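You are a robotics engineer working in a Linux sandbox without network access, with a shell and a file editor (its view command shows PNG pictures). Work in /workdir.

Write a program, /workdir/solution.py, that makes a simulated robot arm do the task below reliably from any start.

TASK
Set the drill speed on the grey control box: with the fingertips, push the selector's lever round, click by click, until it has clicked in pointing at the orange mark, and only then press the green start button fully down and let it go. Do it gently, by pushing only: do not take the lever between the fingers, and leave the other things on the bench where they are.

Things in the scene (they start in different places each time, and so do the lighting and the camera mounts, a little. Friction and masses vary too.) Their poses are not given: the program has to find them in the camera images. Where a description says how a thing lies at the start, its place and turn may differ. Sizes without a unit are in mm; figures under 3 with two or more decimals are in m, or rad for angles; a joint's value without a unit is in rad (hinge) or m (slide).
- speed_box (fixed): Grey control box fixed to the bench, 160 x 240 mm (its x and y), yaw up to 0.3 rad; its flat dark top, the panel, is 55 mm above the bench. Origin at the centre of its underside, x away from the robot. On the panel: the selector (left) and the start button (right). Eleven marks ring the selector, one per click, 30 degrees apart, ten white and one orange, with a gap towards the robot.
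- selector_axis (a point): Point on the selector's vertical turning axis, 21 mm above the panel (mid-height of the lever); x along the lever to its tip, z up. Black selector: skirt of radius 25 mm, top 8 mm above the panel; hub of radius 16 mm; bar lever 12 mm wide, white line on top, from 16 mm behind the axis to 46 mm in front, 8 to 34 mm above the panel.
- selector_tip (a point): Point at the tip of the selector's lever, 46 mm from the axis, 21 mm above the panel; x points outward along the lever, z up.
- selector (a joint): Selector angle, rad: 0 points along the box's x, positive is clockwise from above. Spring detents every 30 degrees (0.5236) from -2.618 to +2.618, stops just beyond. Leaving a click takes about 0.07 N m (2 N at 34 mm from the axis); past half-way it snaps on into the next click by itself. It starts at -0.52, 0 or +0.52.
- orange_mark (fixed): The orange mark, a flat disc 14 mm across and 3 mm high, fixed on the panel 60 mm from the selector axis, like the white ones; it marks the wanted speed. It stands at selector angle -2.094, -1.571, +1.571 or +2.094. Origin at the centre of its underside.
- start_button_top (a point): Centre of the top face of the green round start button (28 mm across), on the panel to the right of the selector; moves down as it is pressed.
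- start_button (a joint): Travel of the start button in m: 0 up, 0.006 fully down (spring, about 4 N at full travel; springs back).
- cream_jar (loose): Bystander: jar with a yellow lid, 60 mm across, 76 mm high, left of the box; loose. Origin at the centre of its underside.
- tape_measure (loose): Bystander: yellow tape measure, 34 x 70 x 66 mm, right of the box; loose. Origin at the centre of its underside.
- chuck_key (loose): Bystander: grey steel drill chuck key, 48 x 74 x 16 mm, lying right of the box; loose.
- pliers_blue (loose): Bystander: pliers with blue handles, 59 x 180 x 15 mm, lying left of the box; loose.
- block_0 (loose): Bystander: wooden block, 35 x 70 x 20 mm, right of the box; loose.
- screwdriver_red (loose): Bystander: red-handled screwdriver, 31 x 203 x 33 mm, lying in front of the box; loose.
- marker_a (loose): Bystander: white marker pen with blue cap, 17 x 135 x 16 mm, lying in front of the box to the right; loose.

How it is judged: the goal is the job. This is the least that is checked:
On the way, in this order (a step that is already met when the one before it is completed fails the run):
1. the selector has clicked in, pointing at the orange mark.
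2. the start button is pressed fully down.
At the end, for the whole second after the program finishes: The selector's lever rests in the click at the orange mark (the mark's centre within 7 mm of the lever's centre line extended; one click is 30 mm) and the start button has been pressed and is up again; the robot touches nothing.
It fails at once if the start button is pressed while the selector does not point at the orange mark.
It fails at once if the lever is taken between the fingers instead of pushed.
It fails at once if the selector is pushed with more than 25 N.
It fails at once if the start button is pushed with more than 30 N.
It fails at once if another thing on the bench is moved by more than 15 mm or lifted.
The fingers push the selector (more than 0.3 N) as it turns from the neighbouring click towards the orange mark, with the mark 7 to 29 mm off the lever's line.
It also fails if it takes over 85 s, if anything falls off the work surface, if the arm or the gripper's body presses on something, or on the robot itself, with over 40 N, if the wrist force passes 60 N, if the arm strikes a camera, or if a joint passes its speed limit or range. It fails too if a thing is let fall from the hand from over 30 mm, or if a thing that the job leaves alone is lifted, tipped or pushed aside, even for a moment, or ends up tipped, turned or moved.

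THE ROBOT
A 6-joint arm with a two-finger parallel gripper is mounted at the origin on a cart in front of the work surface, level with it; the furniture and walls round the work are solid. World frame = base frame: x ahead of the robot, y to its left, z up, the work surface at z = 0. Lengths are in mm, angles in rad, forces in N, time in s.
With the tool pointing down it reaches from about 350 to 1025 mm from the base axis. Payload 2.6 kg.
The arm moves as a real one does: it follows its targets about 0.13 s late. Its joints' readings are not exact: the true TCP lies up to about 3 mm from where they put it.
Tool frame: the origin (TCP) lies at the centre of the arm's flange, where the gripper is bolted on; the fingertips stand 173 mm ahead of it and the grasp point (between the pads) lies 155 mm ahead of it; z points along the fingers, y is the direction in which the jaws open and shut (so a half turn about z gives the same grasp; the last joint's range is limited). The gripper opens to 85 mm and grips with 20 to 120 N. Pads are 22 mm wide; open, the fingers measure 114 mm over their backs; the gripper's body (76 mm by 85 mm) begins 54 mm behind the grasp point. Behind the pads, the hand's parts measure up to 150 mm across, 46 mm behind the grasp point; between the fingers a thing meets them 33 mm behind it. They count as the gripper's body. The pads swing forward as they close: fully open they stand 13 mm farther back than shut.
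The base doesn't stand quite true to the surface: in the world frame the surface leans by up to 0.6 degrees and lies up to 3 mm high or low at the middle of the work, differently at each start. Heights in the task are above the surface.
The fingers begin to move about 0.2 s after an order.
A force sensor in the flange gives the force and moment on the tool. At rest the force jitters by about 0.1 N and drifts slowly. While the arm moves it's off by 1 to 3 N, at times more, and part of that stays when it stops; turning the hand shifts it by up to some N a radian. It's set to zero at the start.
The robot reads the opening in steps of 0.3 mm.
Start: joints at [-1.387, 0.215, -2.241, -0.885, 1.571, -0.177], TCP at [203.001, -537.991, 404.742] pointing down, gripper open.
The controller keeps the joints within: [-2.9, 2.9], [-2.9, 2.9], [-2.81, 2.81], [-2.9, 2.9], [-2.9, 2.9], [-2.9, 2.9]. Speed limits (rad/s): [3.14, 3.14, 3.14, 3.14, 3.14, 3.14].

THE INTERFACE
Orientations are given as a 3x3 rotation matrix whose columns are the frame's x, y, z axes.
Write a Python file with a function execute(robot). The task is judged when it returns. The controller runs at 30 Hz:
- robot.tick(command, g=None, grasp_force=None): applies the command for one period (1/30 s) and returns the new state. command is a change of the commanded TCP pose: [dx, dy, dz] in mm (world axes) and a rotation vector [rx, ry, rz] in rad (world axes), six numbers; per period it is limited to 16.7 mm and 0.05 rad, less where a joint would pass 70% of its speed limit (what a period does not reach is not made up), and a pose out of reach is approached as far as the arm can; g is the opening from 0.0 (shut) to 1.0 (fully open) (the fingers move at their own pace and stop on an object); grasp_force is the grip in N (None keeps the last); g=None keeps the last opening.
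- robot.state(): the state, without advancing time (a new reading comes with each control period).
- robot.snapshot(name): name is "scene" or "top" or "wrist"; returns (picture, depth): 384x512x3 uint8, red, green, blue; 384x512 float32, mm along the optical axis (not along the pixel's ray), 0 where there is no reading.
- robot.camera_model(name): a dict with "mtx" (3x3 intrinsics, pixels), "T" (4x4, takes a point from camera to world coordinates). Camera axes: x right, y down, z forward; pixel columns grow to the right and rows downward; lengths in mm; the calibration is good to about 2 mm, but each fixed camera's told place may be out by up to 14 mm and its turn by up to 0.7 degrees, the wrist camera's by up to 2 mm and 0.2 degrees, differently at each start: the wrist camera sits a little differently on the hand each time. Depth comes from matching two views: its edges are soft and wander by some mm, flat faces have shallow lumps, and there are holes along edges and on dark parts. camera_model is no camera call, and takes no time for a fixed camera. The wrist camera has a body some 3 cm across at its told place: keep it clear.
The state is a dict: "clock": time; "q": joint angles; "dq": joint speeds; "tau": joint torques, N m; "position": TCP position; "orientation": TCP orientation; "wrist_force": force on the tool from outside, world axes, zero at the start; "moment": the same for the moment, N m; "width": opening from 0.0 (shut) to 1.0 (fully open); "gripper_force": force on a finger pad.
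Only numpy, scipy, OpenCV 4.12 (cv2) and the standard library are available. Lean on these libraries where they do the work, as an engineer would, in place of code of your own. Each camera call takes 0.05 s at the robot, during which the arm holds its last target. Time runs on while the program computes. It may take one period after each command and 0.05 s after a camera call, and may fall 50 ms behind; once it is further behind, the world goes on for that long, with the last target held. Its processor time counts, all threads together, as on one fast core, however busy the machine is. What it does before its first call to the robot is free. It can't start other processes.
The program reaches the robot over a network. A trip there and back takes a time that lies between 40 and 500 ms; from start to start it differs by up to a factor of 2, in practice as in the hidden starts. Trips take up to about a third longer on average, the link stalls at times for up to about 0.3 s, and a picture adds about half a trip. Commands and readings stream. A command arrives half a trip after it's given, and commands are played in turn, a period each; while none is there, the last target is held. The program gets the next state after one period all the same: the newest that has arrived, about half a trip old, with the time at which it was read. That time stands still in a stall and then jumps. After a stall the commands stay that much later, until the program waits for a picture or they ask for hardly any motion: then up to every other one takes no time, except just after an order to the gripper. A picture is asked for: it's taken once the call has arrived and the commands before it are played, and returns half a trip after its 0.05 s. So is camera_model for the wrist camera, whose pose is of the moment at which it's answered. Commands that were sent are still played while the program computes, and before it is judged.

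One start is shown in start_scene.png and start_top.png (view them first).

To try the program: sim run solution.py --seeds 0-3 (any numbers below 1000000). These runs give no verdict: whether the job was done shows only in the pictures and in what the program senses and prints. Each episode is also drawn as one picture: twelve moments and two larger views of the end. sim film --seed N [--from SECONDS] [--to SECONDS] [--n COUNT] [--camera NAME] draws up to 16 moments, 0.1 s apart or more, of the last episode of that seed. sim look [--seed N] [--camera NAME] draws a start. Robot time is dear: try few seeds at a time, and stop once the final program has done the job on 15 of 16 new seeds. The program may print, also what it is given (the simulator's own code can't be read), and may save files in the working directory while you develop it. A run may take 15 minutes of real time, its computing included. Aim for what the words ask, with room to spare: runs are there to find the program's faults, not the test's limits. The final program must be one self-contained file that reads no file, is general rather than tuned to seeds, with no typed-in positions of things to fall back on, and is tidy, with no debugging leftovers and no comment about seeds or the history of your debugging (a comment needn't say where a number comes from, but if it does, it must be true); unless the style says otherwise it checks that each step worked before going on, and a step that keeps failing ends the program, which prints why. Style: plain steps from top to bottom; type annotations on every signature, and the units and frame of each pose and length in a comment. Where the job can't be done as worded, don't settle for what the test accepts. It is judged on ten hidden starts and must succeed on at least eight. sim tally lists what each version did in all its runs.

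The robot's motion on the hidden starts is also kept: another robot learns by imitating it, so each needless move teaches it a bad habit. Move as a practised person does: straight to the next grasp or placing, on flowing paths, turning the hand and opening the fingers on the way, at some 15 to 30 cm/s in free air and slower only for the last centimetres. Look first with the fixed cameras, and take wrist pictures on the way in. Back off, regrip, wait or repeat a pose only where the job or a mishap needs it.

View /workdir/start_scene.png

View /workdir/start_top.png

```bash
cd /workdir; ls -la; sim --help; sim run --help; sim look --help; sim film --help; python3 -V; nproc
```

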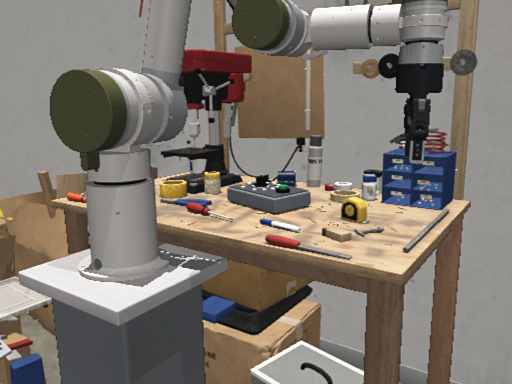

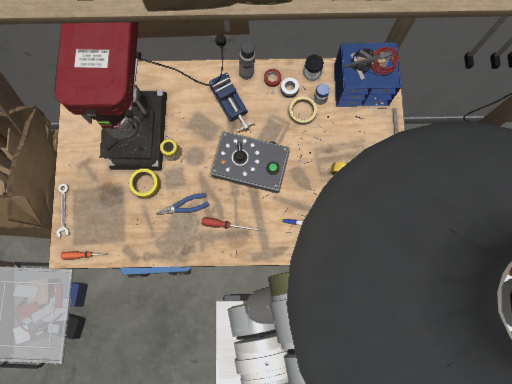

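```text
total 532
drwxr-xr-x  3 agent agent   4096 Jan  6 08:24 .
drwxr-xr-x 23 root  root    4096 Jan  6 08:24 ..
drwxr-xr-x  2 agent agent   4096 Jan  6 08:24 pics
-rw-r--r--  1 agent agent 274898 Jan  1  1970 start_scene.png
-rw-r--r--  1 agent agent 252437 Jan  1  1970 start_top.png
usage: sim [-h] {run,look,film,tally} ...

positional arguments:
  {run,look,film,tally}

options:
  -h, --help            show this help message and exit
usage: sim run [-h] [--seeds SEEDS] [--film] program

positional arguments:
  program

options:
  -h, --help     show this help message and exit
  --seeds SEEDS
  --film
usage: sim look [-h] [--seed SEED] [--camera CAMERA]

options:
  -h, --help       show this help message and exit
  --seed SEED
  --camera CAMERA
usage: sim film [-h] [--seed SEED] [--from START] [--to STOP] [--n N]
                [--camera CAMERA]

options:
  -h, --help       show this help message and exit
  --seed SEED
  --from START
  --to STOP
  --n N
  --camera CAMERA
Python 3.13.15
4
```

```bash
cd /workdir; mkdir -p d; cat > cap.py <<'E'
import numpy as np, pickle, time
def execute(robot):
    s=robot.state(); print(s)
    out={'s':s}
    for n in ['top','scene','wrist']:
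        m=robot.camera_model(n); im,d=robot.snapshot(n)
        out[n]=(im,d,m); print(n,m, robot.state()['clock'])
    pickle.dump(out,open('d/cap_%d.pkl'%int(time.time()*1000),'wb'))
E
sim run cap.py --seeds 0-1; ls d pics; for s in 2 3 4 5; do sim look --seed $s --camera top; done
```

```text
seed 0: ran (2.47 s)
  peaks (forces smoothed over 0.04 s; joint_speed as a share of its limit): {'wrist_N': 0.38, 'joint_speed': 0.0}
  printed:
    {'clock': 0.0, 'q': array([-1.38744292,  0.22096231, -2.24118052, -0.88062425,  1.5708045 ,
           -0.17752555]), 'dq': array([ 0.00044326,  0.0024995 , -0.00561468,  0.00284486, -0.00142206,
            0.000237  ]), 'tau': array([-3.49062843e-01, -3.46703478e+01,  3.19613382e+01, -6.57166354e+00,
            8.38939226e-03,  3.71581140e-03]), 'position': array([ 203.04305901, -538.03693539,  400.16383972]), 'orientation': array([[ 0.35308639, -0.9355887 , -0.00194689],
           [-0.93553121, -0.35308664,  0.01054381],
           [-0.01055209, -0.0019015 , -0.99994252]]), 'wrist_force': array([0., 0., 0.]), 'moment': array([-8.70385650e-05, -1.22466042e-03,  7.40809822e-04]), 'gripper_force': 0.0, 'width': 0.9983957845433256}
    top {'mtx': array([[504.8178464 ,   0.        , 256.65774448],
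           [  0.        , 504.8178464 , 184.34587215],
           [  0.        ,   0.        ,   1.        ]]), 'T': array([[-3.11648388e-03, -9.81087118e-01,  1.93541607e-01,
             2.06307801e+02],
           [-9.99986920e-01,  3.84243151e-03,  3.37558908e-03,
             2.76024900e+01],
           [-4.05541733e-03, -1.93528556e-01, -9.81086261e-01,
             1.69772916e+03],
           [ 0.00000000e+00,  0.00000000e+00,  0.00000000e+00,
             1.00000000e+00]])} 0.2167
    scene {'mtx': array([[447.60534007,   0.        , 258.19288244],
           [  0.        , 447.60534007, 186.67894483],
           [  0.        ,   0.        ,   1.        ]]), 'T': array([[ 5.77717144e-01, -1.90159313e-01,  7.93777259e-01,
            -5.73475394e+02],
           [-8.15130999e-01, -8.37998687e-02,  5.73183248e-01,
            -7.80690126e+02],
           [-4.24777026e-02, -9.78170240e-01, -2.03417372e-01,
             3.56276185e+02],
           [ 0.00000000e+00,  0.00000000e+00,  0.00000000e+00,
             1.00000000e+00]])} 0.5417
    wrist {'mtx': array([[325.45325317,   0.        , 260.99979528],
           [  0.        , 325.45325317, 192.50439663],
           [  0.        ,   0.        ,   1.        ]]), 'T': array([[-9.35863057e-01, -3.35699206e-01, -1.07081195e-01,
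             2.09144182e+02],
           [-3.52358120e-01,  8.89842493e-01,  2.89869097e-01,
            -6.16662974e+02],
           [-2.02342813e-03,  3.09008707e-01, -9.51057056e-01,
             3.67623432e+02],
           [ 0.00000000e+00,  0.00000000e+00,  0.00000000e+00,
             1.00000000e+00]])} 1.0833
seed 1: ran (2.32 s)
  peaks (forces smoothed over 0.04 s; joint_speed as a share of its limit): {'wrist_N': 1.2, 'joint_speed': 0.0}
  printed:
    {'clock': 0.0, 'q': array([-1.3874408 ,  0.22068621, -2.24636007, -0.88091704,  1.57080665,
           -0.17749416]), 'dq': array([-0.00114852,  0.00816925, -0.00959372,  0.00696835,  0.00117799,
            0.0006613 ]), 'tau': array([ 2.93888137e-01, -3.47469925e+01,  2.17376821e+01, -6.48197211e+00,
            2.32727225e-02,  8.89010716e-03]), 'position': array([ 202.70496687, -536.20637235,  397.96478863]), 'orientation': array([[ 0.35304824, -0.93560097, -0.00278539],
           [-0.93548343, -0.35304877,  0.01507719],
           [-0.01508961, -0.00271729, -0.99988245]]), 'wrist_force': array([0., 0., 0.]), 'moment': array([0.01419451, 0.00946246, 0.00534865]), 'gripper_force': 0.0, 'width': 0.9983957845433256}
    top {'mtx': array([[504.8178464 ,   0.        , 256.65774448],
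           [  0.        , 504.8178464 , 184.34587215],
           [  0.        ,   0.        ,   1.        ]]), 'T': array([[-1.87732223e-02, -9.85776641e-01,  1.67008920e-01,
             2.09849489e+02],
           [-9.99818466e-01,  1.90533274e-02,  7.49103892e-05,
             3.03037041e+01],
           [-3.25592054e-03, -1.66977196e-01, -9.85955382e-01,
             1.68652233e+03],
           [ 0.00000000e+00,  0.00000000e+00,  0.00000000e+00,
             1.00000000e+00]])} 0.2
    scene {'mtx': array([[447.60534007,   0.        , 258.19288244],
           [  0.        , 447.60534007, 186.67894483],
           [  0.        ,   0.        ,   1.        ]]), 'T': array([[ 5.85379995e-01, -1.78656163e-01,  7.90830094e-01,
            -5.50947194e+02],
           [-8.10691269e-01, -1.16367541e-01,  5.73792874e-01,
            -7.57778648e+02],
           [-1.04846799e-02, -9.77005921e-01, -2.12954222e-01,
             3.61976837e+02],
           [ 0.00000000e+00,  0.00000000e+00,  0.00000000e+00,
             1.00000000e+00]])} 0.4583
    wrist {'mtx': array([[325.45325317,   0.        , 260.99979528],
           [  0.        , 325.45325317, 192.50439663],
           [  0.        ,   0.        ,   1.        ]]), 'T': array([[-9.35900719e-01, -3.35285645e-01, -1.08043418e-01,
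             2.08667325e+02],
           [-3.52251251e-01,  8.88163111e-01,  2.95102260e-01,
            -6.14443611e+02],
           [-2.98337311e-03,  3.14244846e-01, -9.49337283e-01,
             3.64539187e+02],
           [ 0.00000000e+00,  0.00000000e+00,  0.00000000e+00,
             1.00000000e+00]])} 0.925
2 run
d:
cap_1799223894070.pkl
cap_1799223894151.pkl

pics:
picture: /workdir/pics/look_1.png
picture: /workdir/pics/look_2.png
picture: /workdir/pics/look_3.png
picture: /workdir/pics/look_4.png
```

```bash
cd /workdir; ls -R . | head -40; python3 -c "
import cv2,numpy as np,pickle,glob
ims=[cv2.imread(f'pics/look_{i}.png') for i in range(1,5)]
print(ims[0].shape)
cv2.imwrite('a.png',np.vstack([np.hstack(ims[:2]),np.hstack(ims[2:])]))
rows=[]
for f in sorted(glob.glob('d/cap*')):
    o=pickle.load(open(f,'rb'))
    im,d,m=o['top']
    v,u=np.mgrid[:384,:512];K=m['mtx'];T=m['T']
    P=np.stack([(u-K[0,2])/K[0,0]*d,(v-K[1,2])/K[1,1]*d,d],-1)@T[:3,:3].T+T[:3,3]
    z=cv2.applyColorMap(np.clip((P[...,2]+30)*2,0,255).astype('u1'),cv2.COLORMAP_JET);z[d==0]=0
    c=lambda a:cv2.resize(a[100:230,170:330],None,fx=4,fy=4,interpolation=cv2.INTER_NEAREST)
    rows.append(np.hstack([c(im[...,::-1]),c(z),cv2.resize(o['wrist'][0][...,::-1],(693,520))]))
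    print(np.linalg.inv(np.block([[o['s']['orientation'],o['s']['position'][:,None]],[np.zeros(3),1]]))@o['wrist'][2]['T'])
cv2.imwrite('b.png',np.vstack(rows))
"
```

View /workdir/a.png

View /workdir/b.png

```text
.:
cap.py
d
pics
start_scene.png
start_top.png

./d:
cap_1799223894070.pkl
cap_1799223894151.pkl

./pics:
look_1.png
look_2.png
look_3.png
look_4.png
(384, 512, 3)
[[-8.47873617e-04 -9.53975711e-01 -2.99882684e-01  7.57990195e+01]
 [ 9.99999602e-01 -7.25209629e-04 -5.20339839e-04  2.21340001e+01]
 [ 2.78913758e-04 -2.99883005e-01  9.53975946e-01  3.22254681e+01]
 [ 0.00000000e+00  0.00000000e+00  0.00000000e+00  1.00000000e+00]]
[[-7.77140381e-04 -9.54266937e-01 -2.98954862e-01  7.60547060e+01]
 [ 9.99999690e-01 -7.02693955e-04 -3.56517140e-04  2.21155373e+01]
 [ 1.30138744e-04 -2.98955047e-01  9.54267186e-01  3.16976415e+01]
 [ 0.00000000e+00  0.00000000e+00  0.00000000e+00  1.00000000e+00]]
```

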